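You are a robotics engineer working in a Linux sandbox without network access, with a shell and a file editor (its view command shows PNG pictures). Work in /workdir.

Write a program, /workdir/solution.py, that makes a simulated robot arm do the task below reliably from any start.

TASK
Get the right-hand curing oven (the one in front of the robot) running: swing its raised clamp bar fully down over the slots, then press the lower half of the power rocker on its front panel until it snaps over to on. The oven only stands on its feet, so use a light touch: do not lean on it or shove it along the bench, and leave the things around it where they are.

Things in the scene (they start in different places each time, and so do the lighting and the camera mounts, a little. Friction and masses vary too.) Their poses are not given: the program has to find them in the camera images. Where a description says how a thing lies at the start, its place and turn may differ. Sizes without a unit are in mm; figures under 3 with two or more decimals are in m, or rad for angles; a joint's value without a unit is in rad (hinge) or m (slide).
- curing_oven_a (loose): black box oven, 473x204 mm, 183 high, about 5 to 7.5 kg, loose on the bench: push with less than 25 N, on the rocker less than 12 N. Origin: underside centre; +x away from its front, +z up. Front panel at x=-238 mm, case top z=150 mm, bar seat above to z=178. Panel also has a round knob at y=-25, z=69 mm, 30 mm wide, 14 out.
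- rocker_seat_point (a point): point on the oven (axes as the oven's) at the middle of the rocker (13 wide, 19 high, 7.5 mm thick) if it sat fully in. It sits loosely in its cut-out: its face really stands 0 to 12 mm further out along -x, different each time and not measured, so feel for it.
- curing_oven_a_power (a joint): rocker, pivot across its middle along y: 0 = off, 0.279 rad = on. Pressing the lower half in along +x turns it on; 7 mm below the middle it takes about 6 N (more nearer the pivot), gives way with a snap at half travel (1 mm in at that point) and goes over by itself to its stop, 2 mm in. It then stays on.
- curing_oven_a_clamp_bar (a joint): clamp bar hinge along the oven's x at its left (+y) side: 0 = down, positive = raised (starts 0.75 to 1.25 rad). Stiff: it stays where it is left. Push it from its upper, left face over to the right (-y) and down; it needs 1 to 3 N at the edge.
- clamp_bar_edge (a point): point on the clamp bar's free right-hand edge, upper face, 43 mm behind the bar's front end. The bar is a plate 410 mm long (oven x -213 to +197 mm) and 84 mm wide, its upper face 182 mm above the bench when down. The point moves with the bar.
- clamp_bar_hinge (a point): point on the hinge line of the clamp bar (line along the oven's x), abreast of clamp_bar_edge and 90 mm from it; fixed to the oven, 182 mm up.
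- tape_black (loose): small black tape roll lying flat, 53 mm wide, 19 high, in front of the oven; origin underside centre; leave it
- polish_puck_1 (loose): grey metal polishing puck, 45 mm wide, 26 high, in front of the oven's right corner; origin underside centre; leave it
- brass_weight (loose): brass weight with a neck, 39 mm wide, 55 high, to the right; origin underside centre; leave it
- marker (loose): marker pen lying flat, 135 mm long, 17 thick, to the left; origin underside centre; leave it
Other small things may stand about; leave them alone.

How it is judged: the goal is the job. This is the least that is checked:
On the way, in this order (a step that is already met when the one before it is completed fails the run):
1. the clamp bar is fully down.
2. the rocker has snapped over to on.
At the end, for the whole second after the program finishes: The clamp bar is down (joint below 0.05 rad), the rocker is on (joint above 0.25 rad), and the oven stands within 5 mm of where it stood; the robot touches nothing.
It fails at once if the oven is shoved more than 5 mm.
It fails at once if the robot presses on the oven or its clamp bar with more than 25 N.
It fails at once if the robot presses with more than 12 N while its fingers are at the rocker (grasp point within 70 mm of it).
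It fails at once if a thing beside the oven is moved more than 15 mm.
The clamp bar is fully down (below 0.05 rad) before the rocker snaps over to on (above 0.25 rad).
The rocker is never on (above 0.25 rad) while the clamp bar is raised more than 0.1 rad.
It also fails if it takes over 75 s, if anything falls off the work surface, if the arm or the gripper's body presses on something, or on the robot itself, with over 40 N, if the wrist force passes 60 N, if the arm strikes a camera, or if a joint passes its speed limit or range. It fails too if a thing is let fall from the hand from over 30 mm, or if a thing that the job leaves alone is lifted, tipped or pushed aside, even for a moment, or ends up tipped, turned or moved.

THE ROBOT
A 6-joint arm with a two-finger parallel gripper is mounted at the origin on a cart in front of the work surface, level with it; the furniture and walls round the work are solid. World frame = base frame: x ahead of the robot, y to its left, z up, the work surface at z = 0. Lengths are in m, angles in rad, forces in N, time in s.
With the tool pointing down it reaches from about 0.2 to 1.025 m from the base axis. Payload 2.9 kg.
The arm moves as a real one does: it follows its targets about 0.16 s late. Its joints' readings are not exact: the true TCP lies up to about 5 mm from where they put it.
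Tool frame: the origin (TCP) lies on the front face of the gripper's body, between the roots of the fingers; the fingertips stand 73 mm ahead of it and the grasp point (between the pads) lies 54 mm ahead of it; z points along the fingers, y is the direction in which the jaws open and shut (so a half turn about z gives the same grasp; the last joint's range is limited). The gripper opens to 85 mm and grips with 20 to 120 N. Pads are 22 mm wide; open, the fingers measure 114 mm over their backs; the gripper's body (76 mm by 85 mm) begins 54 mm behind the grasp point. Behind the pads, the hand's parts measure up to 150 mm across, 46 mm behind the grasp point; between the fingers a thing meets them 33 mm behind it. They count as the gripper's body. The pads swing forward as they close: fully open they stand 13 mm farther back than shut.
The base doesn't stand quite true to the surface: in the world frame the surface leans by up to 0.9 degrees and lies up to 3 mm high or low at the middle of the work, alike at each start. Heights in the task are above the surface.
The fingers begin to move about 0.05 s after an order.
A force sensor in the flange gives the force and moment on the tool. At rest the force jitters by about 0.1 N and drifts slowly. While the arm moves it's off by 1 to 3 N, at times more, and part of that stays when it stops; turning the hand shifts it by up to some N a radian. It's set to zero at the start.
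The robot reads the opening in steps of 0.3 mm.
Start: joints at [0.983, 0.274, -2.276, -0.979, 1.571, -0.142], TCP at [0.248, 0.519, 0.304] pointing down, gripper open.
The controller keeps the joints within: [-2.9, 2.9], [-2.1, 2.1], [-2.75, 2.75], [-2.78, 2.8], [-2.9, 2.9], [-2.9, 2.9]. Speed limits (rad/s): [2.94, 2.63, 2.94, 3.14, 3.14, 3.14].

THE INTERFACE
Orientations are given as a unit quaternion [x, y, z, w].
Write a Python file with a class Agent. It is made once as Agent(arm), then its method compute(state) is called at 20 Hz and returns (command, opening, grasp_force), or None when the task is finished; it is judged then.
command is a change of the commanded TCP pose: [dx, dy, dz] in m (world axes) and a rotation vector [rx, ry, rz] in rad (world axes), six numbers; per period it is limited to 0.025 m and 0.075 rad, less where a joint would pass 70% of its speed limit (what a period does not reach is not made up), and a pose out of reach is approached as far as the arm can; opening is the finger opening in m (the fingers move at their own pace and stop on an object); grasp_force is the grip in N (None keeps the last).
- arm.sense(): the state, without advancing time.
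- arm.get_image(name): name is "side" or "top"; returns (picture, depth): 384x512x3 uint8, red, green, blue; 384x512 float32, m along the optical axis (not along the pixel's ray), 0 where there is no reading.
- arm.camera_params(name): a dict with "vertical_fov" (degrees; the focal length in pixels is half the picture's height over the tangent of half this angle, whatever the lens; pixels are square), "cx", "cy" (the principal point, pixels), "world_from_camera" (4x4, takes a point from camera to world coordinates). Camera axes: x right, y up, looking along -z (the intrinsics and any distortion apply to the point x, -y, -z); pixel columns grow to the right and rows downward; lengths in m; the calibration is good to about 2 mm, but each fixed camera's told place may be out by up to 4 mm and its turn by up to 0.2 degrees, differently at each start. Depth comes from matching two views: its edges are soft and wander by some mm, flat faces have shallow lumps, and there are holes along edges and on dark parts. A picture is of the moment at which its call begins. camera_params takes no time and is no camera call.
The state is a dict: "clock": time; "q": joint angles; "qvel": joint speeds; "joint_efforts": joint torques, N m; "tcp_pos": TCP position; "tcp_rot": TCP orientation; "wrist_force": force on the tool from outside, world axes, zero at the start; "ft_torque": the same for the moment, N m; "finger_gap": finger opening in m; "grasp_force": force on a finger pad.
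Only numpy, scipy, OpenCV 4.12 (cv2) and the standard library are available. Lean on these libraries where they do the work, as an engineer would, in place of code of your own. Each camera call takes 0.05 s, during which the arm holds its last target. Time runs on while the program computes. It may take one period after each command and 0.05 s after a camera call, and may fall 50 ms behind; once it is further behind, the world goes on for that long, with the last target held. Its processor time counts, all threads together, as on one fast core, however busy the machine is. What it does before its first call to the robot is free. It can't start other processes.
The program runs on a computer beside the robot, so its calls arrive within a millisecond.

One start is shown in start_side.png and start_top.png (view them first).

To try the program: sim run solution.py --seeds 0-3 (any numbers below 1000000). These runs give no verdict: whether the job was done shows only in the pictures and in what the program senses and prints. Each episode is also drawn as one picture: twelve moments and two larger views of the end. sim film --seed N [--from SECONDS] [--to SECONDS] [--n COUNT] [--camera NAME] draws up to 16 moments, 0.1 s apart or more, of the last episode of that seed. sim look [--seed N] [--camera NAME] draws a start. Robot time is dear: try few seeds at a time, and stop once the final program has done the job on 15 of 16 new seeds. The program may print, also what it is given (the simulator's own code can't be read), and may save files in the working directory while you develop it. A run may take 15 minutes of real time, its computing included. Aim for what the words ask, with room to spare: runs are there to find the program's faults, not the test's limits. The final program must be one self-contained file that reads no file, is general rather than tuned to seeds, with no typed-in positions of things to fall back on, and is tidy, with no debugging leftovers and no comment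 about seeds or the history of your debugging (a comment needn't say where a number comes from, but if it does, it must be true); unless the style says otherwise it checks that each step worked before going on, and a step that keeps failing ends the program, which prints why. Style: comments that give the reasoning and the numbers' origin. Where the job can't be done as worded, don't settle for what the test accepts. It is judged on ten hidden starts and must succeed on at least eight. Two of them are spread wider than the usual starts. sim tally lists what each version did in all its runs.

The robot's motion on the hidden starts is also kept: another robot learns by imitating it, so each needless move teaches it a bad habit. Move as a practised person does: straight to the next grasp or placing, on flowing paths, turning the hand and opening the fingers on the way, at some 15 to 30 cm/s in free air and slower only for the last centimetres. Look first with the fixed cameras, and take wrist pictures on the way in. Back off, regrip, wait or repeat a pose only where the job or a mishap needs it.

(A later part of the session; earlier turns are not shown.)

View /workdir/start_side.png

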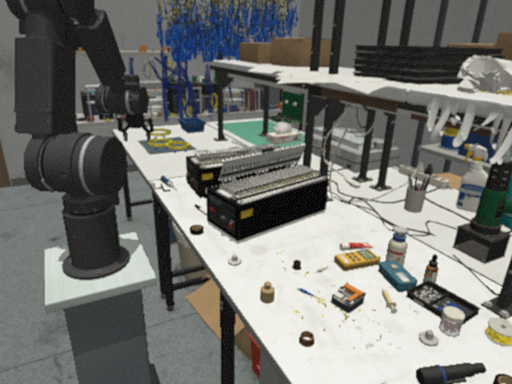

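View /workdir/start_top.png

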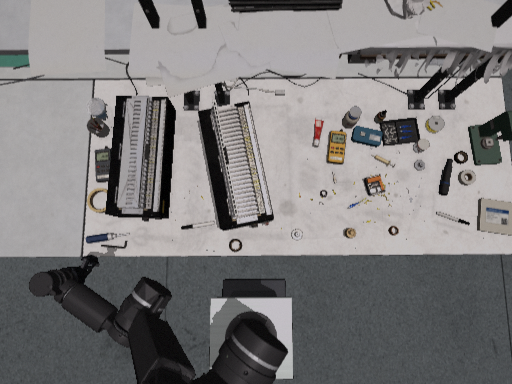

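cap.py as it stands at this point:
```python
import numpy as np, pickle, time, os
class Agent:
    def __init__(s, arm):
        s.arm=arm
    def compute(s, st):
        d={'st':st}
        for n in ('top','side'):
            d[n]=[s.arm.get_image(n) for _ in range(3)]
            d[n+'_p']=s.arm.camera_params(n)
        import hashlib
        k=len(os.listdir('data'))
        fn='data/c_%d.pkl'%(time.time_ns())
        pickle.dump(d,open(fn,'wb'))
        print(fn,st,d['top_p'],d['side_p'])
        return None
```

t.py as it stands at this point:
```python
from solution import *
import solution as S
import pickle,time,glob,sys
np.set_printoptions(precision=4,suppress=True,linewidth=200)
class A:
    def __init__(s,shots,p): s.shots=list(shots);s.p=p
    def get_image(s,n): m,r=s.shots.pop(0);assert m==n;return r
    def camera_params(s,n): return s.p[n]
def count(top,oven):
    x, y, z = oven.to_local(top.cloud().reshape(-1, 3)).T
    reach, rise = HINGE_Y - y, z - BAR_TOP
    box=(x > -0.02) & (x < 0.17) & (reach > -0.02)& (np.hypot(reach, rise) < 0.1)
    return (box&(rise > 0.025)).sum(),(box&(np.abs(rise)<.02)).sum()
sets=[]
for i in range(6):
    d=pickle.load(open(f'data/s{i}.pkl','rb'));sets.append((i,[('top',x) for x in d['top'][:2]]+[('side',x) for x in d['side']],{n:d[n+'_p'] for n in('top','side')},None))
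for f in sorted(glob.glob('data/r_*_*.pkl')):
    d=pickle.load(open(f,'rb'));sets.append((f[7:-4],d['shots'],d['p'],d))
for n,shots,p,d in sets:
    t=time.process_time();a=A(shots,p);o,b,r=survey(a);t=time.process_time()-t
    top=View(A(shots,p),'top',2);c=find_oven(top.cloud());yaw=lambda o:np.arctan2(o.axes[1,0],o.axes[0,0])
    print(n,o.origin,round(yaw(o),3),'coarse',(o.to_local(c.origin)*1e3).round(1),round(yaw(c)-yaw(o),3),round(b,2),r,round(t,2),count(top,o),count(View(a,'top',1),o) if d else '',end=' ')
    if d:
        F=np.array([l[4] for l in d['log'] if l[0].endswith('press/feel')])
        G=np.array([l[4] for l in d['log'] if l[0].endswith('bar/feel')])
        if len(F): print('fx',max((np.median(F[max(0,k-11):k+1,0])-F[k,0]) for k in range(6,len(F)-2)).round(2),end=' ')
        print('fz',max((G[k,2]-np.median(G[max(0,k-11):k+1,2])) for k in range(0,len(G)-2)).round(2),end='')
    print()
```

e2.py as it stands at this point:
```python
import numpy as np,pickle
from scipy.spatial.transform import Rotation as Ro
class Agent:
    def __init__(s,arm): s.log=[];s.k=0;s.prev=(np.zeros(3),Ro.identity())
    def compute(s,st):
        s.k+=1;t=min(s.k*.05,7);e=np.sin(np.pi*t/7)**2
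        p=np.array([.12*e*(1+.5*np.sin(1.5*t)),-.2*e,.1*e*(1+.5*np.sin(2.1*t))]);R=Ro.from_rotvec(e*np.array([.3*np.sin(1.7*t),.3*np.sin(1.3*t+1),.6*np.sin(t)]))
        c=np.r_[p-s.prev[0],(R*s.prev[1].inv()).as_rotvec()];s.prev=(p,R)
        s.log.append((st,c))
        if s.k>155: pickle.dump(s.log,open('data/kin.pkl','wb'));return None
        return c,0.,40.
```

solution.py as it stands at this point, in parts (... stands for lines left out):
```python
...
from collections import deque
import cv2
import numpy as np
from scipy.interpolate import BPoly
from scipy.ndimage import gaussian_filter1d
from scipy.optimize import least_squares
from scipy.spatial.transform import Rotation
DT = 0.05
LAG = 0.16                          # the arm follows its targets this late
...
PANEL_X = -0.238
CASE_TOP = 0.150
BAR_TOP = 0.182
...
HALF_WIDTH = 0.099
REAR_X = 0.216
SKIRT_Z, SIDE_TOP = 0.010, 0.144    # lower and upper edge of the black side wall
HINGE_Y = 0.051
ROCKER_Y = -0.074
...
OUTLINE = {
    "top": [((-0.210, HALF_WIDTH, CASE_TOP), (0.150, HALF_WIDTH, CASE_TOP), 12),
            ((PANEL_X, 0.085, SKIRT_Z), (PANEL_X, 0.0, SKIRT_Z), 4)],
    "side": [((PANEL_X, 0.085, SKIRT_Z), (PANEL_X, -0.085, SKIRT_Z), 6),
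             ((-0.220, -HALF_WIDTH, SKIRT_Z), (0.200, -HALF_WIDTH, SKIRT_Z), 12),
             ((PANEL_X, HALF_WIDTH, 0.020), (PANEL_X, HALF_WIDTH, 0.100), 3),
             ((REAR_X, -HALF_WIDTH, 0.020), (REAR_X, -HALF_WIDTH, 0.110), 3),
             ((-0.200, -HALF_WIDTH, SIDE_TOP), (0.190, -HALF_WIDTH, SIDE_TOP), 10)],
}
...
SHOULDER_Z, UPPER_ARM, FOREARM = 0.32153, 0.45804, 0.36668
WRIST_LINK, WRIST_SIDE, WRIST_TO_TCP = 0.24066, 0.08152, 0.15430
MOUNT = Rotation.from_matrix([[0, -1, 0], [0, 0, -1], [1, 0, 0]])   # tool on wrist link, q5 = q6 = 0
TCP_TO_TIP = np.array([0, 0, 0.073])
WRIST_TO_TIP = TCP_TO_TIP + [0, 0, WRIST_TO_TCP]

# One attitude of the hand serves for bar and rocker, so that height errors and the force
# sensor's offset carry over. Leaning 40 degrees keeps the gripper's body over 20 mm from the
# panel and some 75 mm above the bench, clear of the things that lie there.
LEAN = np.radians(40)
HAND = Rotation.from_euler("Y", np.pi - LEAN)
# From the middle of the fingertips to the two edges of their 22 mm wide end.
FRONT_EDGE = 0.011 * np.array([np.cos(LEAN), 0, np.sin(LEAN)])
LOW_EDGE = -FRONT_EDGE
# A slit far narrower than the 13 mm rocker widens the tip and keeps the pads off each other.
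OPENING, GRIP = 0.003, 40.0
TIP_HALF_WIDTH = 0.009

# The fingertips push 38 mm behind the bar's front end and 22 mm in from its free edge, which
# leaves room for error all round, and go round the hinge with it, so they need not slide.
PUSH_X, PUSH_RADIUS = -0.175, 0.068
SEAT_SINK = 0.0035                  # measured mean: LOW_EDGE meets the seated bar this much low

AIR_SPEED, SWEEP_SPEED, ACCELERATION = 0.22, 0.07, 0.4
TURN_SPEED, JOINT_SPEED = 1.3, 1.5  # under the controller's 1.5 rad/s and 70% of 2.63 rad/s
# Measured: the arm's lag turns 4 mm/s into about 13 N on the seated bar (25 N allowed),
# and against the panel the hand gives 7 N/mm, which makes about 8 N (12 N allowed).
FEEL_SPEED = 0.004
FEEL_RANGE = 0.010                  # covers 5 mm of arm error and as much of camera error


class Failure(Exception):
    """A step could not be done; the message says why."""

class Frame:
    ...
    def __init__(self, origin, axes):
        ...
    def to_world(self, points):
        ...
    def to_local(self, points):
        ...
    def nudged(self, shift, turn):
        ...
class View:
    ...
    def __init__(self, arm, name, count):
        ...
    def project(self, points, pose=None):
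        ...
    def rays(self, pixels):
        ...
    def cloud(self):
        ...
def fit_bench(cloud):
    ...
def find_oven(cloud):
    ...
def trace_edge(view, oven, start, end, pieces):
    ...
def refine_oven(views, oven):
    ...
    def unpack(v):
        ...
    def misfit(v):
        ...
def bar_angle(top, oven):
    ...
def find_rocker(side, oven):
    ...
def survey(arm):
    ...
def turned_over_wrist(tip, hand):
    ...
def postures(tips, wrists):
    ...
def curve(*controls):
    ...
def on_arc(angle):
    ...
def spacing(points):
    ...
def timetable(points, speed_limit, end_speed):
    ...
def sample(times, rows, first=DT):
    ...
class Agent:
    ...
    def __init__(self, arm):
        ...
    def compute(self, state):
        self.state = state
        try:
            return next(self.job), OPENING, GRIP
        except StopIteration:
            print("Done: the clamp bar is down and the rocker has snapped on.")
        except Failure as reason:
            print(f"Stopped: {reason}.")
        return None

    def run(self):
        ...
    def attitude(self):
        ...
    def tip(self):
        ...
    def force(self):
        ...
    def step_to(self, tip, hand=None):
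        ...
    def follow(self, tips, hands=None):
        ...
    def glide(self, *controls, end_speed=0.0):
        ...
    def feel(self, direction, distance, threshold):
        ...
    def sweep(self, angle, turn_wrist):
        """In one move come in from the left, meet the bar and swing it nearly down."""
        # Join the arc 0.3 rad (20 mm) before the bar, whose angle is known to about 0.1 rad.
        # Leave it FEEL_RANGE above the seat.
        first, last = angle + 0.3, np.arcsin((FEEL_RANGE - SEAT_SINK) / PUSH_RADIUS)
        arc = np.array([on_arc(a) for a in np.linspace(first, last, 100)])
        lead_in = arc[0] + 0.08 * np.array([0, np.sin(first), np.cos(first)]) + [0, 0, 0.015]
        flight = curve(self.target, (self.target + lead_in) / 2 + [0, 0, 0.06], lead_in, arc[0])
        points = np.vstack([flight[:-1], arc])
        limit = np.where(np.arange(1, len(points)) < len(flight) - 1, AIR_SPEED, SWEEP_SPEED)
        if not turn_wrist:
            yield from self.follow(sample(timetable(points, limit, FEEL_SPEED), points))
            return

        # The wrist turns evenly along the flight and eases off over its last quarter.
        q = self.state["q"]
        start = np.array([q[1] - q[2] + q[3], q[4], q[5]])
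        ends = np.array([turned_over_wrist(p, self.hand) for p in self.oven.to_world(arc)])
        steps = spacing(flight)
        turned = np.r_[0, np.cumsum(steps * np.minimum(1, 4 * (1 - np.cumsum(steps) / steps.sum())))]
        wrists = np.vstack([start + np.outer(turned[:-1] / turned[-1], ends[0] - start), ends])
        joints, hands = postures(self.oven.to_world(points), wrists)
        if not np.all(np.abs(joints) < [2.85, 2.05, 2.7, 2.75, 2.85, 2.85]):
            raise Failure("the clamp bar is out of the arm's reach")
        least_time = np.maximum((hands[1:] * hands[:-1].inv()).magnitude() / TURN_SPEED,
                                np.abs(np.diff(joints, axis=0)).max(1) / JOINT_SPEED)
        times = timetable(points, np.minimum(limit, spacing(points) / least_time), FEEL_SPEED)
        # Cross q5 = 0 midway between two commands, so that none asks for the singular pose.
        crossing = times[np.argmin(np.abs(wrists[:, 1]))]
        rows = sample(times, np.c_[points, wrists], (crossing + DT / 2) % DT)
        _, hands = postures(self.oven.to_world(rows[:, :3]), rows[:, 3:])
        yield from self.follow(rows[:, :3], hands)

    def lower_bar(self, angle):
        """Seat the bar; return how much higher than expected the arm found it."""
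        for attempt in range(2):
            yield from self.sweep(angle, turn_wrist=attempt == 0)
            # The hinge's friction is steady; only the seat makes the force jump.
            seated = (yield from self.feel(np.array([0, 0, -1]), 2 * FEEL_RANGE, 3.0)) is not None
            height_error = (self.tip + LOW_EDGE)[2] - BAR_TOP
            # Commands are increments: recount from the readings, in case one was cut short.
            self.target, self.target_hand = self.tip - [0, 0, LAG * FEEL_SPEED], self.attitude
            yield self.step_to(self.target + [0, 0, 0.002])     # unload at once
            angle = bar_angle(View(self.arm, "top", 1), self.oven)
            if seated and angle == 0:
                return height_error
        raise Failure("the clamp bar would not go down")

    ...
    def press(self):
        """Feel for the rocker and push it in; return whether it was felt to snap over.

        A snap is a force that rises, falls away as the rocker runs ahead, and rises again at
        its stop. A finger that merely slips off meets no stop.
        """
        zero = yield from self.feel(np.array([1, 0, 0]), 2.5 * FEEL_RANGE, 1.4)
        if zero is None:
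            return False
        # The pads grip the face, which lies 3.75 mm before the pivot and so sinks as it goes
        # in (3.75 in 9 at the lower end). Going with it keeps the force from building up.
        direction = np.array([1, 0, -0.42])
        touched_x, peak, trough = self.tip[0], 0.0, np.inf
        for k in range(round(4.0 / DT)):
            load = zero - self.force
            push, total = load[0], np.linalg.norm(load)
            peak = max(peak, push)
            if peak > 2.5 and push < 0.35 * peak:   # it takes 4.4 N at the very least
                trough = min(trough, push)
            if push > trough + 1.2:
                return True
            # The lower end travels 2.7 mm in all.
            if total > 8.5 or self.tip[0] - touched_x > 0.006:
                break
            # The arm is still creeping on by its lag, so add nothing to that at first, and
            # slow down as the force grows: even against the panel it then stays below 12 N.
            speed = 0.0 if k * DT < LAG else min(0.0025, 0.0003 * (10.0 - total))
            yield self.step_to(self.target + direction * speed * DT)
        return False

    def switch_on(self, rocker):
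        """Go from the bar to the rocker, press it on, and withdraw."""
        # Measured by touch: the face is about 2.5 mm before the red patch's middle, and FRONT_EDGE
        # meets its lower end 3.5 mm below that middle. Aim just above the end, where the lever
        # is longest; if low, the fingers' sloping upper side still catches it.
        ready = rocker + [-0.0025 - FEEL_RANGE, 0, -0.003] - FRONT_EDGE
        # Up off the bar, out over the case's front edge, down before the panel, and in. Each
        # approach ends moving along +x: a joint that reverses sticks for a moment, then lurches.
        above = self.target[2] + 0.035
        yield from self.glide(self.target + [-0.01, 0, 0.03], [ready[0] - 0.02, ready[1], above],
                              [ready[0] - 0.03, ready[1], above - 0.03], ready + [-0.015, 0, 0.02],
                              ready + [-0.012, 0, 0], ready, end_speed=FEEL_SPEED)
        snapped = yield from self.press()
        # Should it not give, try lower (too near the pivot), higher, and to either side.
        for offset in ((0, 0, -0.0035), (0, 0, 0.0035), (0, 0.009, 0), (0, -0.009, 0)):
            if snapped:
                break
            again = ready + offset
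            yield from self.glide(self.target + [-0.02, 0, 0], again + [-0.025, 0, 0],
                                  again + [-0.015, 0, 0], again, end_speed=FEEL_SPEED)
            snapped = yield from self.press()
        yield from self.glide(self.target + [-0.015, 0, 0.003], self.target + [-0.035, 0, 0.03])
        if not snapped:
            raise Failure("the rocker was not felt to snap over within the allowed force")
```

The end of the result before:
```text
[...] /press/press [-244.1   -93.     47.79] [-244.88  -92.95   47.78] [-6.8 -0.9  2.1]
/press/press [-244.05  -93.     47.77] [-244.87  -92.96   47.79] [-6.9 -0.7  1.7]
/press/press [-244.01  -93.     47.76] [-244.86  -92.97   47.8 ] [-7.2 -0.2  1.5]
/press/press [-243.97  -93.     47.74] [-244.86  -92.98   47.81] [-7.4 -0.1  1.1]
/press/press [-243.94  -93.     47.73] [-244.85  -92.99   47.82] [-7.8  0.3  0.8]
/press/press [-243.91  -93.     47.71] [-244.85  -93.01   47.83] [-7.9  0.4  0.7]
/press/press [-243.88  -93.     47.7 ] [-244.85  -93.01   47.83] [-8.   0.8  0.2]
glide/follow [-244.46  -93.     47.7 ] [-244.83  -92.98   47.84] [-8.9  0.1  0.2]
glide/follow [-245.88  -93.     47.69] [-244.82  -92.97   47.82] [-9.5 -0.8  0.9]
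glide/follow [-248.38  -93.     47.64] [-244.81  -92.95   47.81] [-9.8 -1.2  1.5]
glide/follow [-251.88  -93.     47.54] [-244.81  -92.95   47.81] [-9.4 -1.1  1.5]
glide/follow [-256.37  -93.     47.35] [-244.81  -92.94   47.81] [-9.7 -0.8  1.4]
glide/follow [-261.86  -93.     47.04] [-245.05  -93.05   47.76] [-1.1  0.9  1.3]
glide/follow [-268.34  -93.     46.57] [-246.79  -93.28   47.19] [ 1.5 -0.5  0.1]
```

```bash
cd /workdir; python3 - <<'E'
s=open('solution.py').read()
s=s.replace('''# Measured: the arm's lag turns 4 mm/s into about 13 N on the seated bar (25 N allowed),
# and against the panel the hand gives 7 N/mm, which makes about 8 N (12 N allowed).
''','''# Measured: the arm's lag turns a touch at 4 mm/s into about 12 N on the seated bar
# (25 N allowed) and 7 N on the bare panel (12 N allowed).
''')
s=s.replace('''            if seated and angle == 0:
''','''            if seated and angle == 0:
                print(f"Clamp bar seated, {1000 * height_error:+.1f} mm from its expected height.")
''')
s=s.replace('''            if push > trough + 1.2:
''','''            if push > trough + 1.2:
                print(f"Rocker snapped over at {peak:.1f} N and stands at its stop.")
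''')
s=s.replace('''                            
''','')
s=s.replace('''            print("Done: the clamp bar is down and the rocker has snapped on.")''','''            print("Done.")''')
s=s.replace('''        for offset in ((0, 0, -0.0035), (0, 0, 0.0035), (0, 0.009, 0), (0, -0.009, 0)):
            if snapped:
                break
''','''        for offset in ((0, 0, -0.0035), (0, 0, 0.0035), (0, 0.009, 0), (0, -0.009, 0)):
            if snapped:
                break
            print("No snap felt; trying a little beside the last place.")
''')
s=s.replace('''        if not np.all(np.abs(joints) < [2.85''','''        # 0.05 rad inside the joints' ranges; a pose out of reach gives NaN and fails too.
        if not np.all(np.abs(joints) < [2.85''').replace("2.7, 2.75, 2.85","2.7, 2.73, 2.85")
s=s.replace('''AIR_SPEED, SWEEP_SPEED, ACCELERATION = 0.22, 0.07, 0.4
''','''AIR_SPEED, SWEEP_SPEED, ACCELERATION = 0.22, 0.07, 0.4      # brisk in the air, gentle on the bar
''')
s=s.replace("# Leaning 40 degrees keeps","# Leaning 40 degrees keeps").replace("over 20 mm from the\n# panel and some 75 mm above the bench","over 20 mm from the\n# panel and some 75 mm above the bench")
open('solution.py','w').write(s)
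E
cat solution.py; awk 'length>105' solution.py
cat > chk.py <<'E'
from solution import *
import pickle,glob
class A:
    def __init__(s,shots,p): s.shots=list(shots);s.p=p
    def get_image(s,n): m,r=s.shots.pop(0);assert m==n;return r
    def camera_params(s,n): return s.p[n]
T=[]
for f in sorted(glob.glob('data/r_*_*.pkl')):
    d=pickle.load(open(f,'rb'));o=Frame(*d['oven']);sh=d['shots'];p=d['p']
    a,_,_=refine_oven({'top':View(A(sh[:1],p),'top',1)},o);b,_,_=refine_oven({'top':View(A(sh[-1:],p),'top',1)},o)
    print(f,'oven shift mm',(a.to_local(b.origin)*1e3).round(1), 'q range',np.array([l[1]['q'] for l in d['log']]).min(0).round(2),np.array([l[1]['q'] for l in d['log']]).max(0).round(2))
E
python3 chk.py
```

```text
"""Start the right-hand curing oven: push its clamp bar down, then press its power rocker.

1. Both fixed cameras find the oven's outline, the bar's angle and the red rocker.
2. The nearly shut fingers sweep the bar down round its hinge until it is felt to seat.
3. The seated bar is a height gauge: it cancels the cameras' and the arm's error in height,
   which alone could exceed the 5 mm of rocker on which a light press works.
4. The fingertips feel forward for the rocker, press until it gives way, and withdraw.

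Units are m, rad, N and s. Places are in the oven's frame unless said otherwise.
"""
from collections import deque

import cv2
import numpy as np
from scipy.interpolate import BPoly
from scipy.ndimage import gaussian_filter1d
from scipy.optimize import least_squares
from scipy.spatial.transform import Rotation

DT = 0.05
LAG = 0.16                          # the arm follows its targets this late

# The oven, from the task's description.
PANEL_X = -0.238
CASE_TOP = 0.150
BAR_TOP = 0.182
# The oven, measured in the cameras' pictures of several starts.
HALF_WIDTH = 0.099
REAR_X = 0.216
SKIRT_Z, SIDE_TOP = 0.010, 0.144    # lower and upper edge of the black side wall
HINGE_Y = 0.051
ROCKER_Y = -0.074

# Edges where the black case stands against something bright: (start, end, pieces to trace).
OUTLINE = {
    "top": [((-0.210, HALF_WIDTH, CASE_TOP), (0.150, HALF_WIDTH, CASE_TOP), 12),
            ((PANEL_X, 0.085, SKIRT_Z), (PANEL_X, 0.0, SKIRT_Z), 4)],
    "side": [((PANEL_X, 0.085, SKIRT_Z), (PANEL_X, -0.085, SKIRT_Z), 6),
             ((-0.220, -HALF_WIDTH, SKIRT_Z), (0.200, -HALF_WIDTH, SKIRT_Z), 12),
             ((PANEL_X, HALF_WIDTH, 0.020), (PANEL_X, HALF_WIDTH, 0.100), 3),
             ((REAR_X, -HALF_WIDTH, 0.020), (REAR_X, -HALF_WIDTH, 0.110), 3),
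             ((-0.200, -HALF_WIDTH, SIDE_TOP), (0.190, -HALF_WIDTH, SIDE_TOP), 10)],
}

# The arm's links, fitted to its own joint and TCP readings during a move in free air.
SHOULDER_Z, UPPER_ARM, FOREARM = 0.32153, 0.45804, 0.36668
WRIST_LINK, WRIST_SIDE, WRIST_TO_TCP = 0.24066, 0.08152, 0.15430
MOUNT = Rotation.from_matrix([[0, -1, 0], [0, 0, -1], [1, 0, 0]])   # tool on wrist link, q5 = q6 = 0
TCP_TO_TIP = np.array([0, 0, 0.073])
WRIST_TO_TIP = TCP_TO_TIP + [0, 0, WRIST_TO_TCP]

# One attitude of the hand serves for bar and rocker, so that height errors and the force
# sensor's offset carry over. Leaning 40 degrees keeps the gripper's body over 20 mm from the
# panel and some 75 mm above the bench, clear of the things that lie there.
LEAN = np.radians(40)
HAND = Rotation.from_euler("Y", np.pi - LEAN)
# From the middle of the fingertips to the two edges of their 22 mm wide end.
FRONT_EDGE = 0.011 * np.array([np.cos(LEAN), 0, np.sin(LEAN)])
LOW_EDGE = -FRONT_EDGE
# A slit far narrower than the 13 mm rocker widens the tip and keeps the pads off each other.
OPENING, GRIP = 0.003, 40.0
TIP_HALF_WIDTH = 0.009

# The fingertips push 38 mm behind the bar's front end and 22 mm in from its free edge, which
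# leaves room for error all round, and go round the hinge with it, so they need not slide.
PUSH_X, PUSH_RADIUS = -0.175, 0.068
SEAT_SINK = 0.0035                  # measured mean: LOW_EDGE meets the seated bar this much low

AIR_SPEED, SWEEP_SPEED, ACCELERATION = 0.22, 0.07, 0.4      # brisk in the air, gentle on the bar
TURN_SPEED, JOINT_SPEED = 1.3, 1.5  # under the controller's 1.5 rad/s and 70% of 2.63 rad/s
# Measured: the arm's lag turns a touch at 4 mm/s into about 12 N on the seated bar
# (25 N allowed) and 7 N on the bare panel (12 N allowed).
FEEL_SPEED = 0.004
FEEL_RANGE = 0.010                  # covers 5 mm of arm error and as much of camera error


class Failure(Exception):
    """A step could not be done; the message says why."""


class Frame:
    """An origin and three axes (columns), given in the world."""

    def __init__(self, origin, axes):
        self.origin, self.axes = np.asarray(origin, float), axes

    def to_world(self, points):
        return np.asarray(points) @ self.axes.T + self.origin

    def to_local(self, points):
        return (np.asarray(points) - self.origin) @ self.axes

    def nudged(self, shift, turn):
        return Frame(self.origin + shift, Rotation.from_rotvec(turn).as_matrix() @ self.axes)


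# ---------------------------------------------------------------- seeing

class View:
    """The mean of a few pictures from one camera, with that camera's geometry."""

    def __init__(self, arm, name, count):
        shots = [arm.get_image(name) for _ in range(count)]
        self.colour = np.mean([colour for colour, _ in shots], axis=0, dtype=np.float32)
        depths = np.array([depth for _, depth in shots])
        self.depth = depths.sum(0) / np.maximum((depths > 0).sum(0), 1)
        params = arm.camera_params(name)
        self.focal = len(self.depth) / 2 / np.tan(np.radians(params["vertical_fov"]) / 2)
        self.centre = np.array([params["cx"], params["cy"]])
        told = np.asarray(params["world_from_camera"])
        self.pose = Frame(told[:3, 3], told[:3, :3])

    def project(self, points, pose=None):
        local = (pose or self.pose).to_local(points)
        return self.centre + self.focal * local[..., :2] * [1, -1] / -local[..., 2:]

    def rays(self, pixels):
        xy = (pixels - self.centre) * [1, -1] / self.focal
        return np.concatenate([xy, -np.ones_like(xy[..., :1])], axis=-1) @ self.pose.axes.T

    def cloud(self):
        """The world point of each pixel; NaN where depth has a hole."""
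        rows, cols = np.indices(self.depth.shape)
        points = self.pose.origin + self.rays(np.dstack([cols, rows])) * self.depth[..., None]
        points[self.depth == 0] = np.nan
        return points


def fit_bench(cloud):
    """The bench as z = a x + b y + c in the world, with the clutter on it weeded out."""
    x, y, z = cloud.reshape(-1, 3)[::5].T
    near = (np.abs(z) < 0.025) & (x > 0.2) & (x < 1.0) & (np.abs(y) < 0.6)
    basis, z = np.c_[x, y, np.ones_like(x)][near], z[near]
    keep = np.ones(len(z), bool)
    for _ in range(4):
        plane = np.linalg.lstsq(basis[keep], z[keep], rcond=None)[0]
        error = z - basis @ plane
        keep = np.abs(error) < 2.5 * error[keep].std()
    return plane


def find_oven(cloud):
    """A rough frame for the right-hand oven: its footprint matched to the top camera's heights."""
    # A plan of the bench, rows along x: +1 where oven-high, -1 where low, 0 where unknown.
    cell, corner, shape = 0.005, np.array([0.0, -0.7]), (260, 300)
    points = cloud[np.isfinite(cloud[..., 2])]
    cells = np.rint((points[:, :2] - corner) / cell).astype(int)
    inside = np.all((cells >= 0) & (cells < shape), axis=1)
    plan = np.zeros(shape, np.float32)
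    for low, high, value in ((-0.03, 0.07, -1), (0.11, 0.30, 1)):
        plan[tuple(cells[inside & (points[:, 2] > low) & (points[:, 2] < high)].T)] = value

    # The footprint is high with a low border 25 mm wide, except at the rear, among posts and
    # cables. The knob and the soft depth edge make it look about 7 mm longer at the front.
    half = 60
    x, y = np.mgrid[-half:half + 1, -half:half + 1] * cell
    yaws, scores = np.radians(np.arange(-30, 41, 2)), []
    for yaw in yaws:
        along, across = x * np.cos(yaw) + y * np.sin(yaw), y * np.cos(yaw) - x * np.sin(yaw)
        beyond = np.maximum(PANEL_X - 0.007 - along, np.abs(across) - HALF_WIDTH)
        footprint = np.float32(np.where(beyond < 0, 1, -1) * (beyond < 0.025) * (along < REAR_X))
        scores.append(cv2.matchTemplate(plan, footprint, cv2.TM_CCORR) / np.abs(footprint).sum())
    scores = np.array(scores)
    # Both ovens match. Take the best match within 150 mm of the rightmost good one.
    good = np.flatnonzero(scores.max((0, 1)) > 0.55)
    if not good.size:
        raise Failure("no oven in the top view")
    scores = scores[..., :good[0] + round(0.15 / cell)]
    turn, row, col = np.unravel_index(scores.argmax(), scores.shape)
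    xy = corner + (np.array([row, col]) + half) * cell

    plane = fit_bench(cloud)
    up = np.r_[-plane[:2], 1] / np.linalg.norm(np.r_[plane[:2], 1])
    left = np.cross(up, [np.cos(yaws[turn]), np.sin(yaws[turn]), 0])
    left /= np.linalg.norm(left)
    return Frame(np.r_[xy, plane @ np.r_[xy, 1]], np.c_[np.cross(left, up), left, up])


def trace_edge(view, oven, start, end, pieces):
    """Sub-pixel places where the dark case ends, within 5 pixels of an expected edge."""
    a, b, inside = view.project(oven.to_world([start, end, (0, 0, CASE_TOP / 2)]))
    outward = np.array([b[1] - a[1], a[0] - b[0]]) / np.linalg.norm(b - a)
    outward *= -np.sign(outward @ (inside - a))
    across = np.arange(-7, 7.01, 0.25)
    along = np.linspace(a, b, pieces * 8)
    grid = (along[:, None] + across[:, None] * outward).astype(np.float32)
    grey = cv2.remap(view.colour, grid, None, cv2.INTER_LINEAR).mean(2)
    profiles, middles = grey.reshape(pieces, 8, -1).mean(1), along.reshape(pieces, 8, 2).mean(1)
    points = []
    for profile, middle in zip(profiles, middles):
        # On a log scale the step from case to shadow outweighs that from shadow to bench.
        k = 6 + np.argmax(gaussian_filter1d(np.log(profile + 25), 2, order=1)[6:-6])
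        step = np.maximum.accumulate(profile[k - 6:k + 7])
        if step[-1] - step[0] > 25:
            halfway = np.interp((step[0] + step[-1]) / 2, step, across[k - 6:k + 7])
            points.append(middle + halfway * outward)
    return np.reshape(points, (-1, 2))


def refine_oven(views, oven):
    """Fit the oven to its traced outline, letting each camera's told pose give a little.

    Returns the oven, the corrected camera poses and the share of the outline that fits.
    """
    traced = [(name, start, end, trace_edge(view, oven, start, end, pieces))
              for name, view in views.items() for start, end, pieces in OUTLINE[name]]
    # Expected errors: the oven's x, y, z and yaw, then each camera's place and turn
    # (about half of the stated worst cases, 4 mm and 0.2 degrees).
    spread = np.r_[0.05, 0.05, 0.003, 0.2, np.tile([0.002] * 3 + [0.0015] * 3, len(views))]

    def unpack(v):
        v = v * spread
        cameras = {name: views[name].pose.nudged(error[:3], error[3:])
                   for name, error in zip(views, v[4:].reshape(-1, 6))}
        return oven.nudged(v[:3], v[3] * oven.axes[:, 2]), cameras

    def misfit(v):
        pose, cameras = unpack(v)
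        pixels = []
        for name, start, end, points in traced:
            a, b = views[name].project(pose.to_world([start, end]), cameras[name])
            pixels.append((points - a) @ [b[1] - a[1], a[0] - b[0]] / np.linalg.norm(b - a))
        return np.concatenate(pixels)

    # A traced point is good to about 0.2 pixel; the robust loss discounts false ones.
    fit = least_squares(lambda v: np.r_[misfit(v) / 0.2, v], np.zeros(len(spread)),
                        loss="soft_l1", f_scale=2.0, ftol=1e-4, max_nfev=25)
    wanted = sum(pieces for name in views for *_, pieces in OUTLINE[name])
    return *unpack(fit.x), np.sum(np.abs(misfit(fit.x)) < 0.7) / wanted


def bar_angle(top, oven):
    """The bar's angle, from the points standing above its seat; 0 if there are none.

    Only the rear half is used, which the hand never covers.
    """
    x, y, z = oven.to_local(top.cloud().reshape(-1, 3)).T
    reach, rise = HINGE_Y - y, z - BAR_TOP
    raised = (x > -0.02) & (x < 0.17) & (reach > -0.02) & (rise > 0.025) & (np.hypot(reach, rise) < 0.1)
    return np.median(np.arctan2(rise[raised], reach[raised])) if raised.sum() > 80 else 0.0


def find_rocker(side, oven):
    """The rocker's middle: where the ray to its red patch crosses the plane y = ROCKER_Y."""
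    # Only the space before the panel's lower right: there is a red display on its left.
    corners = [(x, ROCKER_Y + dy, z) for x in (PANEL_X - 0.028, PANEL_X)
               for dy in (-0.010, 0.010) for z in (0.040, 0.080)]
    pixels = side.project(oven.to_world(corners)).astype(int)
    (u0, v0), (u1, v1) = pixels.min(0) - 1, pixels.max(0) + 2
    red = side.colour[v0:v1, u0:u1, 0] - side.colour[v0:v1, u0:u1, 1]
    red -= np.median(red)
    if red.max() < 15:
        raise Failure("no red rocker on the front panel")
    m = cv2.moments(np.clip(red - 0.3 * red.max(), 0, None))
    ray = side.rays(np.array([u0 + m["m10"] / m["m00"], v0 + m["m01"] / m["m00"]])) @ oven.axes
    eye = oven.to_local(side.pose.origin)
    return eye + ray * (ROCKER_Y - eye[1]) / ray[1]


def survey(arm):
    """The oven's frame, the bar's angle and the rocker's middle."""
    top, side = View(arm, "top", 2), View(arm, "side", 3)
    oven, _, _ = refine_oven({"top": top}, find_oven(top.cloud()))
    oven, cameras, share = refine_oven({"top": top, "side": side}, oven)
    if share < 0.6:
        raise Failure(f"only {share:.0%} of the oven's outline was found")
    top.pose, side.pose = cameras["top"], cameras["side"]
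    return oven, bar_angle(top, oven), find_rocker(side, oven)


# ---------------------------------------------------------------- planning
#
# With the wrist as it starts (q5 > 0), a hand leaning forward at the panel needs the elbow
# folded beyond its limit. With the wrist turned over (q5 < 0) every joint has room. So the
# first move turns it over, and is planned in the wrist's own angles (pitch of the wrist link,
# q5, q6), which stay smooth through the singularity at q5 = 0.

def turned_over_wrist(tip, hand):
    """The wrist's angles, with q5 < 0, for a fingertip place and attitude in the world."""
    centre = tip - hand.apply(WRIST_TO_TIP)
    base = np.arctan2(centre[1], centre[0]) - np.arcsin(WRIST_SIDE / np.hypot(*centre[:2]))
    a, b, c = (Rotation.from_euler("Z", -base) * hand * MOUNT.inv()).as_euler("YZY")
    return np.array([a + np.pi, -b, -c % (2 * np.pi) - np.pi])


def postures(tips, wrists):
    """Joint angles and the hand's attitudes for fingertip places (world) and wrist angles."""
    pitch, q5, q6 = wrists.T
    hands = Rotation.from_euler("YZ", wrists[:, :2]) * MOUNT * Rotation.from_euler("Z", wrists[:, 2:])
    tool = hands.apply(WRIST_TO_TIP)
    aside = WRIST_SIDE + tool[:, 1]
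    ahead = np.sqrt(tips[:, 0] ** 2 + tips[:, 1] ** 2 - aside ** 2)
    q1 = np.arctan2(tips[:, 1], tips[:, 0]) - np.arctan2(aside, ahead)
    r = ahead - tool[:, 0] - WRIST_LINK * np.sin(pitch)
    h = tips[:, 2] - tool[:, 2] - WRIST_LINK * np.cos(pitch) - SHOULDER_Z
    bend = np.arccos((r * r + h * h - UPPER_ARM ** 2 - FOREARM ** 2) / (2 * UPPER_ARM * FOREARM))
    q2 = np.arctan2(r, h) - np.arctan2(FOREARM * np.sin(bend), UPPER_ARM + FOREARM * np.cos(bend))
    joints = np.c_[q1, q2, -bend, pitch - q2 - bend, q5, q6]
    return joints, Rotation.from_euler("Z", q1[:, None]) * hands


def curve(*controls):
    """Close-set points on the Bezier curve with these control points."""
    return BPoly(np.array(controls)[:, None], [0, 1])(np.linspace(0, 1, 120))


def on_arc(angle):
    """Where the fingertips' middle is when their low right corner is on the bar at this angle."""
    corner = np.array([PUSH_X, HINGE_Y - PUSH_RADIUS * np.cos(angle),
                       BAR_TOP + PUSH_RADIUS * np.sin(angle)])
    return corner - LOW_EDGE + [0, TIP_HALF_WIDTH, 0]


def spacing(points):
    return np.linalg.norm(np.diff(points, axis=0), axis=1)


def timetable(points, speed_limit, end_speed):
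    """When each point is passed, starting from rest and changing speed gently."""
    steps = spacing(points)
    speed = np.r_[0, np.broadcast_to(speed_limit, len(steps))]
    speed[-1] = end_speed
    for i, step in enumerate(steps):
        speed[i + 1] = min(speed[i + 1], np.sqrt(speed[i] ** 2 + 2 * ACCELERATION * step))
    for i, step in reversed(list(enumerate(steps))):
        speed[i] = min(speed[i], np.sqrt(speed[i + 1] ** 2 + 2 * ACCELERATION * step))
    return np.r_[0, np.cumsum(2 * steps / (speed[1:] + speed[:-1]))]


def sample(times, rows, first=DT):
    """The rows, one for each control period."""
    ticks = np.arange(first, times[-1] + DT, DT)
    return np.column_stack([np.interp(ticks, times, column) for column in rows.T])


# ---------------------------------------------------------------- doing

class Agent:
    """Each step of the job is a generator that yields one command a period."""

    def __init__(self, arm):
        self.arm = arm
        self.job = self.run()
        self.state = self.oven = None
        self.hand = None                            # the working attitude, in the world
        self.target = self.target_hand = None       # what the commands so far add up to

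    def compute(self, state):
        self.state = state
        try:
            return next(self.job), OPENING, GRIP
        except StopIteration:
            print("Done.")
        except Failure as reason:
            print(f"Stopped: {reason}.")
        return None

    def run(self):
        self.oven, angle, rocker = survey(self.arm)
        if angle < 0.4:
            raise Failure("the clamp bar is not seen raised")
        self.hand = Rotation.from_matrix(self.oven.axes) * HAND
        # The start target points straight down, and the arm sags 0.001 rad from it. Even that
        # little would, at the singularity, make the controller cut a step short.
        sag, _ = Rotation.align_vectors([0, 0, -1], self.attitude.apply([0, 0, 1]))
        self.target_hand = sag * self.attitude
        self.target = self.oven.to_local(self.state["tcp_pos"] + self.target_hand.apply(TCP_TO_TIP))
        height_error = yield from self.lower_bar(angle)
        yield from self.switch_on(rocker + [0, 0, height_error])

    # What the robot senses, in the oven's frame.

    @property
    def attitude(self):
        return Rotation.from_quat(self.state["tcp_rot"])

    @property
    def tip(self):
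        return self.oven.to_local(self.state["tcp_pos"] + self.attitude.apply(TCP_TO_TIP))

    @property
    def force(self):
        return self.state["wrist_force"] @ self.oven.axes

    # Moving.

    def step_to(self, tip, hand=None):
        """The command that moves the fingertips' target on to this place."""
        hand = self.hand if hand is None else hand
        shift = self.oven.axes @ (tip - self.target)
        swing = hand.apply(TCP_TO_TIP) - self.target_hand.apply(TCP_TO_TIP)
        turn = (hand * self.target_hand.inv()).as_rotvec()
        self.target, self.target_hand = np.array(tip), hand
        return np.r_[shift - swing, turn]

    def follow(self, tips, hands=None):
        """Run along a sampled path; on meeting something solid, back out and give up."""
        hands = [self.hand] * len(tips) if hands is None else hands
        # The sensor's offset shifts as the hand turns, so only a rise within 0.4 s counts.
        # 12 N is beyond the bar's 3 N and the sensor's errors together. The first 0.4 s are
        # left out, because the hand may still be coming off what it pressed.
        forces = deque(maxlen=8)
        for k, tip in enumerate(tips):
            if k >= 8:
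                forces.append(self.force)
            if forces and np.linalg.norm(forces[-1] - forces[0]) > 12.0:
                for j in reversed(range(max(k - 10, 0), k)):
                    yield self.step_to(tips[j], hands[j])
                raise Failure("the hand met an obstacle")
            yield self.step_to(tip, hands[k])

    def glide(self, *controls, end_speed=0.0):
        """Move along a curve from the present target, keeping the hand's attitude."""
        points = curve(self.target, *controls)
        yield from self.follow(sample(timetable(points, AIR_SPEED, end_speed), points))

    def feel(self, direction, distance, threshold):
        """Creep on until something pushes back; return the force read before, or None."""
        forces = deque(maxlen=12)
        for k in range(round(distance / (FEEL_SPEED * DT))):
            forces.append(self.force)
            # The sensor drifts, so the last 0.6 s is the zero. For the first 0.3 s the arm
            # is still braking and the reading is off by up to some N.
            zero = np.median(forces, axis=0)
            if (zero - self.force) @ direction > (threshold if k >= 6 else 4.0):
                return zero
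            yield self.step_to(self.target + direction * FEEL_SPEED * DT)
        return None

    # The clamp bar.

    def sweep(self, angle, turn_wrist):
        """In one move come in from the left, meet the bar and swing it nearly down."""
        # Join the arc 0.3 rad (20 mm) before the bar, whose angle is known to about 0.1 rad.
        # Leave it FEEL_RANGE above the seat.
        first, last = angle + 0.3, np.arcsin((FEEL_RANGE - SEAT_SINK) / PUSH_RADIUS)
        arc = np.array([on_arc(a) for a in np.linspace(first, last, 100)])
        lead_in = arc[0] + 0.08 * np.array([0, np.sin(first), np.cos(first)]) + [0, 0, 0.015]
        flight = curve(self.target, (self.target + lead_in) / 2 + [0, 0, 0.06], lead_in, arc[0])
        points = np.vstack([flight[:-1], arc])
        limit = np.where(np.arange(1, len(points)) < len(flight) - 1, AIR_SPEED, SWEEP_SPEED)
        if not turn_wrist:
            yield from self.follow(sample(timetable(points, limit, FEEL_SPEED), points))
            return

        # The wrist turns evenly along the flight and eases off over its last quarter.
        q = self.state["q"]
        start = np.array([q[1] - q[2] + q[3], q[4], q[5]])
        ends = np.array([turned_over_wrist(p, self.hand) for p in self.oven.to_world(arc)])
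        steps = spacing(flight)
        turned = np.r_[0, np.cumsum(steps * np.minimum(1, 4 * (1 - np.cumsum(steps) / steps.sum())))]
        wrists = np.vstack([start + np.outer(turned[:-1] / turned[-1], ends[0] - start), ends])
        joints, hands = postures(self.oven.to_world(points), wrists)
        # 0.05 rad inside the joints' ranges; a pose out of reach gives NaN and fails too.
        if not np.all(np.abs(joints) < [2.85, 2.05, 2.7, 2.73, 2.85, 2.85]):
            raise Failure("the clamp bar is out of the arm's reach")
        least_time = np.maximum((hands[1:] * hands[:-1].inv()).magnitude() / TURN_SPEED,
                                np.abs(np.diff(joints, axis=0)).max(1) / JOINT_SPEED)
        times = timetable(points, np.minimum(limit, spacing(points) / least_time), FEEL_SPEED)
        # Cross q5 = 0 midway between two commands, so that none asks for the singular pose.
        crossing = times[np.argmin(np.abs(wrists[:, 1]))]
        rows = sample(times, np.c_[points, wrists], (crossing + DT / 2) % DT)
        _, hands = postures(self.oven.to_world(rows[:, :3]), rows[:, 3:])
        yield from self.follow(rows[:, :3], hands)

    def lower_bar(self, angle):
        """Seat the bar; return how much higher than expected the arm found it."""
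        for attempt in range(2):
            yield from self.sweep(angle, turn_wrist=attempt == 0)
            # The hinge's friction is steady; only the seat makes the force jump.
            seated = (yield from self.feel(np.array([0, 0, -1]), 2 * FEEL_RANGE, 3.0)) is not None
            height_error = (self.tip + LOW_EDGE)[2] - BAR_TOP
            # Commands are increments: recount from the readings, in case one was cut short.
            self.target, self.target_hand = self.tip - [0, 0, LAG * FEEL_SPEED], self.attitude
            yield self.step_to(self.target + [0, 0, 0.002])     # unload at once
            angle = bar_angle(View(self.arm, "top", 1), self.oven)
            if seated and angle == 0:
                print(f"Clamp bar seated, {1000 * height_error:+.1f} mm from its expected height.")
                return height_error
        raise Failure("the clamp bar would not go down")

    # The rocker.

    def press(self):
        """Feel for the rocker and push it in; return whether it was felt to snap over.

        A snap is a force that rises, falls away as the rocker runs ahead, and rises again at
        its stop. A finger that merely slips off meets no stop.
        """
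        zero = yield from self.feel(np.array([1, 0, 0]), 2.5 * FEEL_RANGE, 1.4)
        if zero is None:
            return False
        # The pads grip the face, which lies 3.75 mm before the pivot and so sinks as it goes
        # in (3.75 in 9 at the lower end). Going with it keeps the force from building up.
        direction = np.array([1, 0, -0.42])
        touched_x, peak, trough = self.tip[0], 0.0, np.inf
        for k in range(round(4.0 / DT)):
            load = zero - self.force
            push, total = load[0], np.linalg.norm(load)
            peak = max(peak, push)
            if peak > 2.5 and push < 0.35 * peak:   # it takes 4.4 N at the very least
                trough = min(trough, push)
            if push > trough + 1.2:
                print(f"Rocker snapped over at {peak:.1f} N and stands at its stop.")
                return True
            # The lower end travels 2.7 mm in all.
            if total > 8.5 or self.tip[0] - touched_x > 0.006:
                break
            # The arm is still creeping on by its lag, so add nothing to that at first, and
            # slow down as the force grows: even against the panel it then stays below 12 N.
            speed = 0.0 if k * DT < LAG else min(0.0025, 0.0003 * (10.0 - total))
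            yield self.step_to(self.target + direction * speed * DT)
        return False

    def switch_on(self, rocker):
        """Go from the bar to the rocker, press it on, and withdraw."""
        # Measured by touch: the face is about 2.5 mm before the red patch's middle, and FRONT_EDGE
        # meets its lower end 3.5 mm below that middle. Aim just above the end, where the lever
        # is longest; if low, the fingers' sloping upper side still catches it.
        ready = rocker + [-0.0025 - FEEL_RANGE, 0, -0.003] - FRONT_EDGE
        # Up off the bar, out over the case's front edge, down before the panel, and in. Each
        # approach ends moving along +x: a joint that reverses sticks for a moment, then lurches.
        above = self.target[2] + 0.035
        yield from self.glide(self.target + [-0.01, 0, 0.03], [ready[0] - 0.02, ready[1], above],
                              [ready[0] - 0.03, ready[1], above - 0.03], ready + [-0.015, 0, 0.02],
                              ready + [-0.012, 0, 0], ready, end_speed=FEEL_SPEED)
        snapped = yield from self.press()
        # Should it not give, try lower (too near the pivot), higher, and to either side.
        for offset in ((0, 0, -0.0035), (0, 0, 0.0035), (0, 0.009, 0), (0, -0.009, 0)):
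            if snapped:
                break
            print("No snap felt; trying a little beside the last place.")
            again = ready + offset
            yield from self.glide(self.target + [-0.02, 0, 0], again + [-0.025, 0, 0],
                                  again + [-0.015, 0, 0], again, end_speed=FEEL_SPEED)
            snapped = yield from self.press()
        yield from self.glide(self.target + [-0.015, 0, 0.003], self.target + [-0.035, 0, 0.03])
        if not snapped:
            raise Failure("the rocker was not felt to snap over within the allowed force")
data/r_674_-82.pkl oven shift mm [ 0. -0.  0.] q range [-0.86  0.1  -2.28 -0.98 -2.07 -0.73] [ 1.08  0.74 -1.51  2.05  1.57 -0.14]
data/r_675_-82.pkl oven shift mm [ 0.1 -0.   0. ] q range [-0.86  0.1  -2.28 -0.98 -2.06 -0.72] [ 1.08  0.74 -1.51  2.05  1.57 -0.14]
data/r_697_19.pkl oven shift mm [ 0. -0.  0.] q range [-0.64  0.23 -2.28 -0.98 -2.   -0.6 ] [ 1.09  0.76 -1.43  2.08  1.57 -0.13]
data/r_704_-59.pkl oven shift mm [ 0.3 -0.   0. ] q range [-0.82  0.14 -2.28 -0.98 -2.1  -0.78] [ 1.08  0.81 -1.41  2.1   1.57 -0.14]
data/r_711_98.pkl oven shift mm [ 0.3 -0.1  0. ] q range [-0.55  0.24 -2.28 -0.98 -2.05 -0.68] [ 1.11  0.8  -1.37  2.12  1.57 -0.14]
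data/r_717_34.pkl oven shift mm [-0. -0. -0.] q range [-0.66  0.18 -2.28 -0.98 -2.08 -0.74] [ 1.09  0.81 -1.36  2.13  1.57 -0.14]
```

```bash
cd /workdir; python3 - <<'E'
s=open('solution.py').read()
s=s.replace("Only the rear half is used, which the hand never covers.","Only the rear half is used, because the arm hides the front half while it pushes.")
s=s.replace('''# With the wrist as it starts (q5 > 0), a hand leaning forward at the panel needs the elbow
# folded beyond its limit. With the wrist turned over (q5 < 0) every joint has room. So the
# first move turns it over, and is planned in the wrist's own angles (pitch of the wrist link,
# q5, q6), which stay smooth through the singularity at q5 = 0.
''','''# With the wrist as it starts (q5 > 0), a hand leaning forward at the panel folds the elbow to
# its limit and brings the long wrist link up to the base. With the wrist turned over (q5 < 0)
# every joint has room. So the first move turns it over, and is planned in the wrist's own
# angles (pitch of the wrist link, q5, q6), which stay smooth through the singularity at q5 = 0.
''')
s=s.replace("    # Both ovens match. Take","    # Both ovens match, scoring about 0.8. Take").replace('''    # Both ovens match, scoring about 0.8. Take the best match within 150 mm of the rightmost good one.''','''    # Both ovens score about 0.8. Take the best match within 150 mm of the rightmost good one.''')
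s=s.replace("    half = 60\n","    half = 60                       # cells from the template's middle to its rim\n")
open('solution.py','w').write(s)
E
cat > wide.py <<'E'
from solution import *
import pickle,itertools
np.set_printoptions(precision=2,suppress=True,linewidth=200)
st=pickle.load(open('data/kin.pkl','rb'))[0][0];Q=[];mx=[];W=[]
for x,y,yaw,ang in itertools.product((.62,.69,.77),(-.17,0,.16),(-.15,.13,.42),(.75,1.3)):
    a=Agent(None);a.state=st;a.oven=Frame([x,y,0],Rotation.from_euler('Z',yaw).as_matrix());a.hand=Rotation.from_matrix(a.oven.axes)*HAND;a.target=a.tip;a.target_hand=a.attitude
    C=np.array(list(a.sweep(ang,True)));mx.append([np.linalg.norm(C[:,:3],axis=1).max()*1e3,np.linalg.norm(C[:,3:],axis=1).max()*100,len(C)*DT])
    P=a.oven.to_world([[-.175,0,.19],[-.28,-.06,.19],[-.3,-.074,.08],[-.26,-.074,.05]]);q,_=postures(P,np.array([turned_over_wrist(p,a.hand) for p in P]));Q+=list(q)
    W+=list(np.hypot(*(P-a.hand.apply(WRIST_TO_TIP))[:,:2].T))
print(np.min(Q,0),np.max(Q,0),np.max(mx,0),min(W))
E
python3 wide.py; sim run solution.py --seeds 100-103
```

```text
seed 100: ran (14.84 s, 0.14 s of it while the program computed)
  peaks (forces smoothed over 0.04 s; joint_speed as a share of its limit): {'wrist_N': 13.7, 'joint_speed': 0.48}
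  printed:
    Clamp bar seated, -0.4 mm from its expected height.
    Rocker snapped over at 4.5 N and stands at its stop.
    Done.
seed 101: ran (15.62 s, 0.17 s of it while the program computed)
  peaks (forces smoothed over 0.04 s; joint_speed as a share of its limit): {'wrist_N': 11.24, 'joint_speed': 0.48}
  printed:
    Clamp bar seated, -2.4 mm from its expected height.
    Rocker snapped over at 4.4 N and stands at its stop.
    Done.
seed 102: ran (16.86 s, 0.16 s of it while the program computed)
  peaks (forces smoothed over 0.04 s; joint_speed as a share of its limit): {'wrist_N': 11.13, 'joint_speed': 0.48}
  printed:
    Clamp bar seated, -8.6 mm from its expected height.
    Rocker snapped over at 4.7 N and stands at its stop.
    Done.
seed 103: ran (19.75 s, 0.15 s of it while the program computed)
  peaks (forces smoothed over 0.04 s; joint_speed as a share of its limit): {'wrist_N': 11.78, 'joint_speed': 0.48}
  printed:
    Clamp bar seated, -11.2 mm from its expected height.
    Rocker snapped over at 4.6 N and stands at its stop.
    Done.
seed 100 drawn, picture: /workdir/pics/film_23_100.png
seed 101 drawn, picture: /workdir/pics/film_23_101.png
seed 102 drawn, picture: /workdir/pics/film_23_102.png
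seed 103 drawn, picture: /workdir/pics/film_23_103.png
4 run
Traceback (most recent call last):
  File "/workdir/wide.py", line 7, in <module>
    C=np.array(list(a.sweep(ang,True)));mx.append([np.linalg.norm(C[:,:3],axis=1).max()*1e3,np.linalg.norm(C[:,3:],axis=1).max()*100,len(C)*DT])
               ~~~~^^^^^^^^^^^^^^^^^^^
  File "/workdir/solution.py", line 456, in sweep
    raise Failure("the clamp bar is out of the arm's reach")
solution.Failure: the clamp bar is out of the arm's reach
```

```bash
cd /workdir; sed -i 's/^    C=np.array(list(a.sweep(ang,True)));/    try: C=np.array(list(a.sweep(ang,True)))\n    except Failure: print("fail",x,y,yaw,ang);continue\n    /' wide.py; python3 wide.py
cat > cap.py <<'E'
import numpy as np, pickle, time
class Agent:
    def __init__(s, arm): s.arm=arm
    def compute(s, st):
        d={'st':st}
        for n in ('top','side'):
            d[n]=[s.arm.get_image(n) for _ in range(3)]
            d[n+'_p']=s.arm.camera_params(n)
        pickle.dump(d,open('data/last.pkl','wb'))
E
for i in 100 102 103; do sim run cap.py --seeds $i >/dev/null; mv data/last.pkl data/s$i.pkl; done
cat > t4.py <<'E'
from solution import *
import pickle
np.set_printoptions(precision=4,suppress=True,linewidth=200)
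class A:
    def __init__(s,d): s.d=d;s.k=0
    def get_image(s,n): s.k+=1;return s.d[n][s.k%3]
    def camera_params(s,n): return s.d[n+'_p']
for i,h in {0:-2.4,1:-5.5,2:-3.2,3:-.6,4:-4.9,5:-4.9,100:-.4,102:-8.6,103:-11.2}.items():
    d=pickle.load(open(f'data/s{i}.pkl','rb'));o,b,r=survey(A(d));p=o.to_world([-.175,0,0])
    zs=[fit_bench(View(A(d),n,2).cloud())@[p[0],p[1],1]*1e3 for n in('top','side')]
    print(i,o.origin[:2],'yaw %.2f z fit %.1f top %.1f side %.1f  abs %.1f'%(np.arctan2(o.axes[1,0],o.axes[0,0]),p[2]*1e3,*zs,p[2]*1e3+h),r)
E
python3 t4.py
```

View /workdir/pics/film_23_103.png

```text
fail 0.77 -0.17 0.42 0.75
fail 0.77 -0.17 0.42 1.3
[-1.25  0.21 -2.3   1.29 -2.27 -1.65] [ 0.38  1.33 -0.74  2.66 -1.24  0.42] [14.21  6.53  5.85] 0.16797120237498717
0 [0.6887 0.0395] yaw 0.24 z fit -1.3 top 1.4 side -1.1  abs -3.7 [-0.2558 -0.074   0.0621]
1 [0.7171 0.0341] yaw 0.21 z fit 1.5 top 5.5 side 1.8  abs -4.0 [-0.2505 -0.074   0.0627]
2 [ 0.7042 -0.0591] yaw 0.09 z fit 0.2 top -2.4 side 4.2  abs -3.0 [-0.2532 -0.074   0.062 ]
3 [ 0.6746 -0.0823] yaw -0.01 z fit -2.6 top -2.6 side 0.0  abs -3.2 [-0.2502 -0.074   0.0623]
4 [0.6971 0.0192] yaw 0.08 z fit 1.2 top -3.6 side 1.6  abs -3.7 [-0.2479 -0.074   0.0629]
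5 [0.711  0.0979] yaw 0.26 z fit 0.6 top -2.0 side 7.5  abs -4.3 [-0.2559 -0.074   0.0616]
100 [ 0.7149 -0.0758] yaw -0.22 z fit -3.7 top -3.3 side -1.9  abs -4.1 [-0.2494 -0.074   0.061 ]
102 [ 0.6979 -0.0193] yaw 0.07 z fit 4.9 top 3.4 side -1.6  abs -3.7 [-0.2493 -0.074   0.0627]
103 [ 0.6946 -0.0712] yaw 0.08 z fit 8.0 top 3.0 side 9.1  abs -3.2 [-0.2468 -0.074   0.06  ]
```

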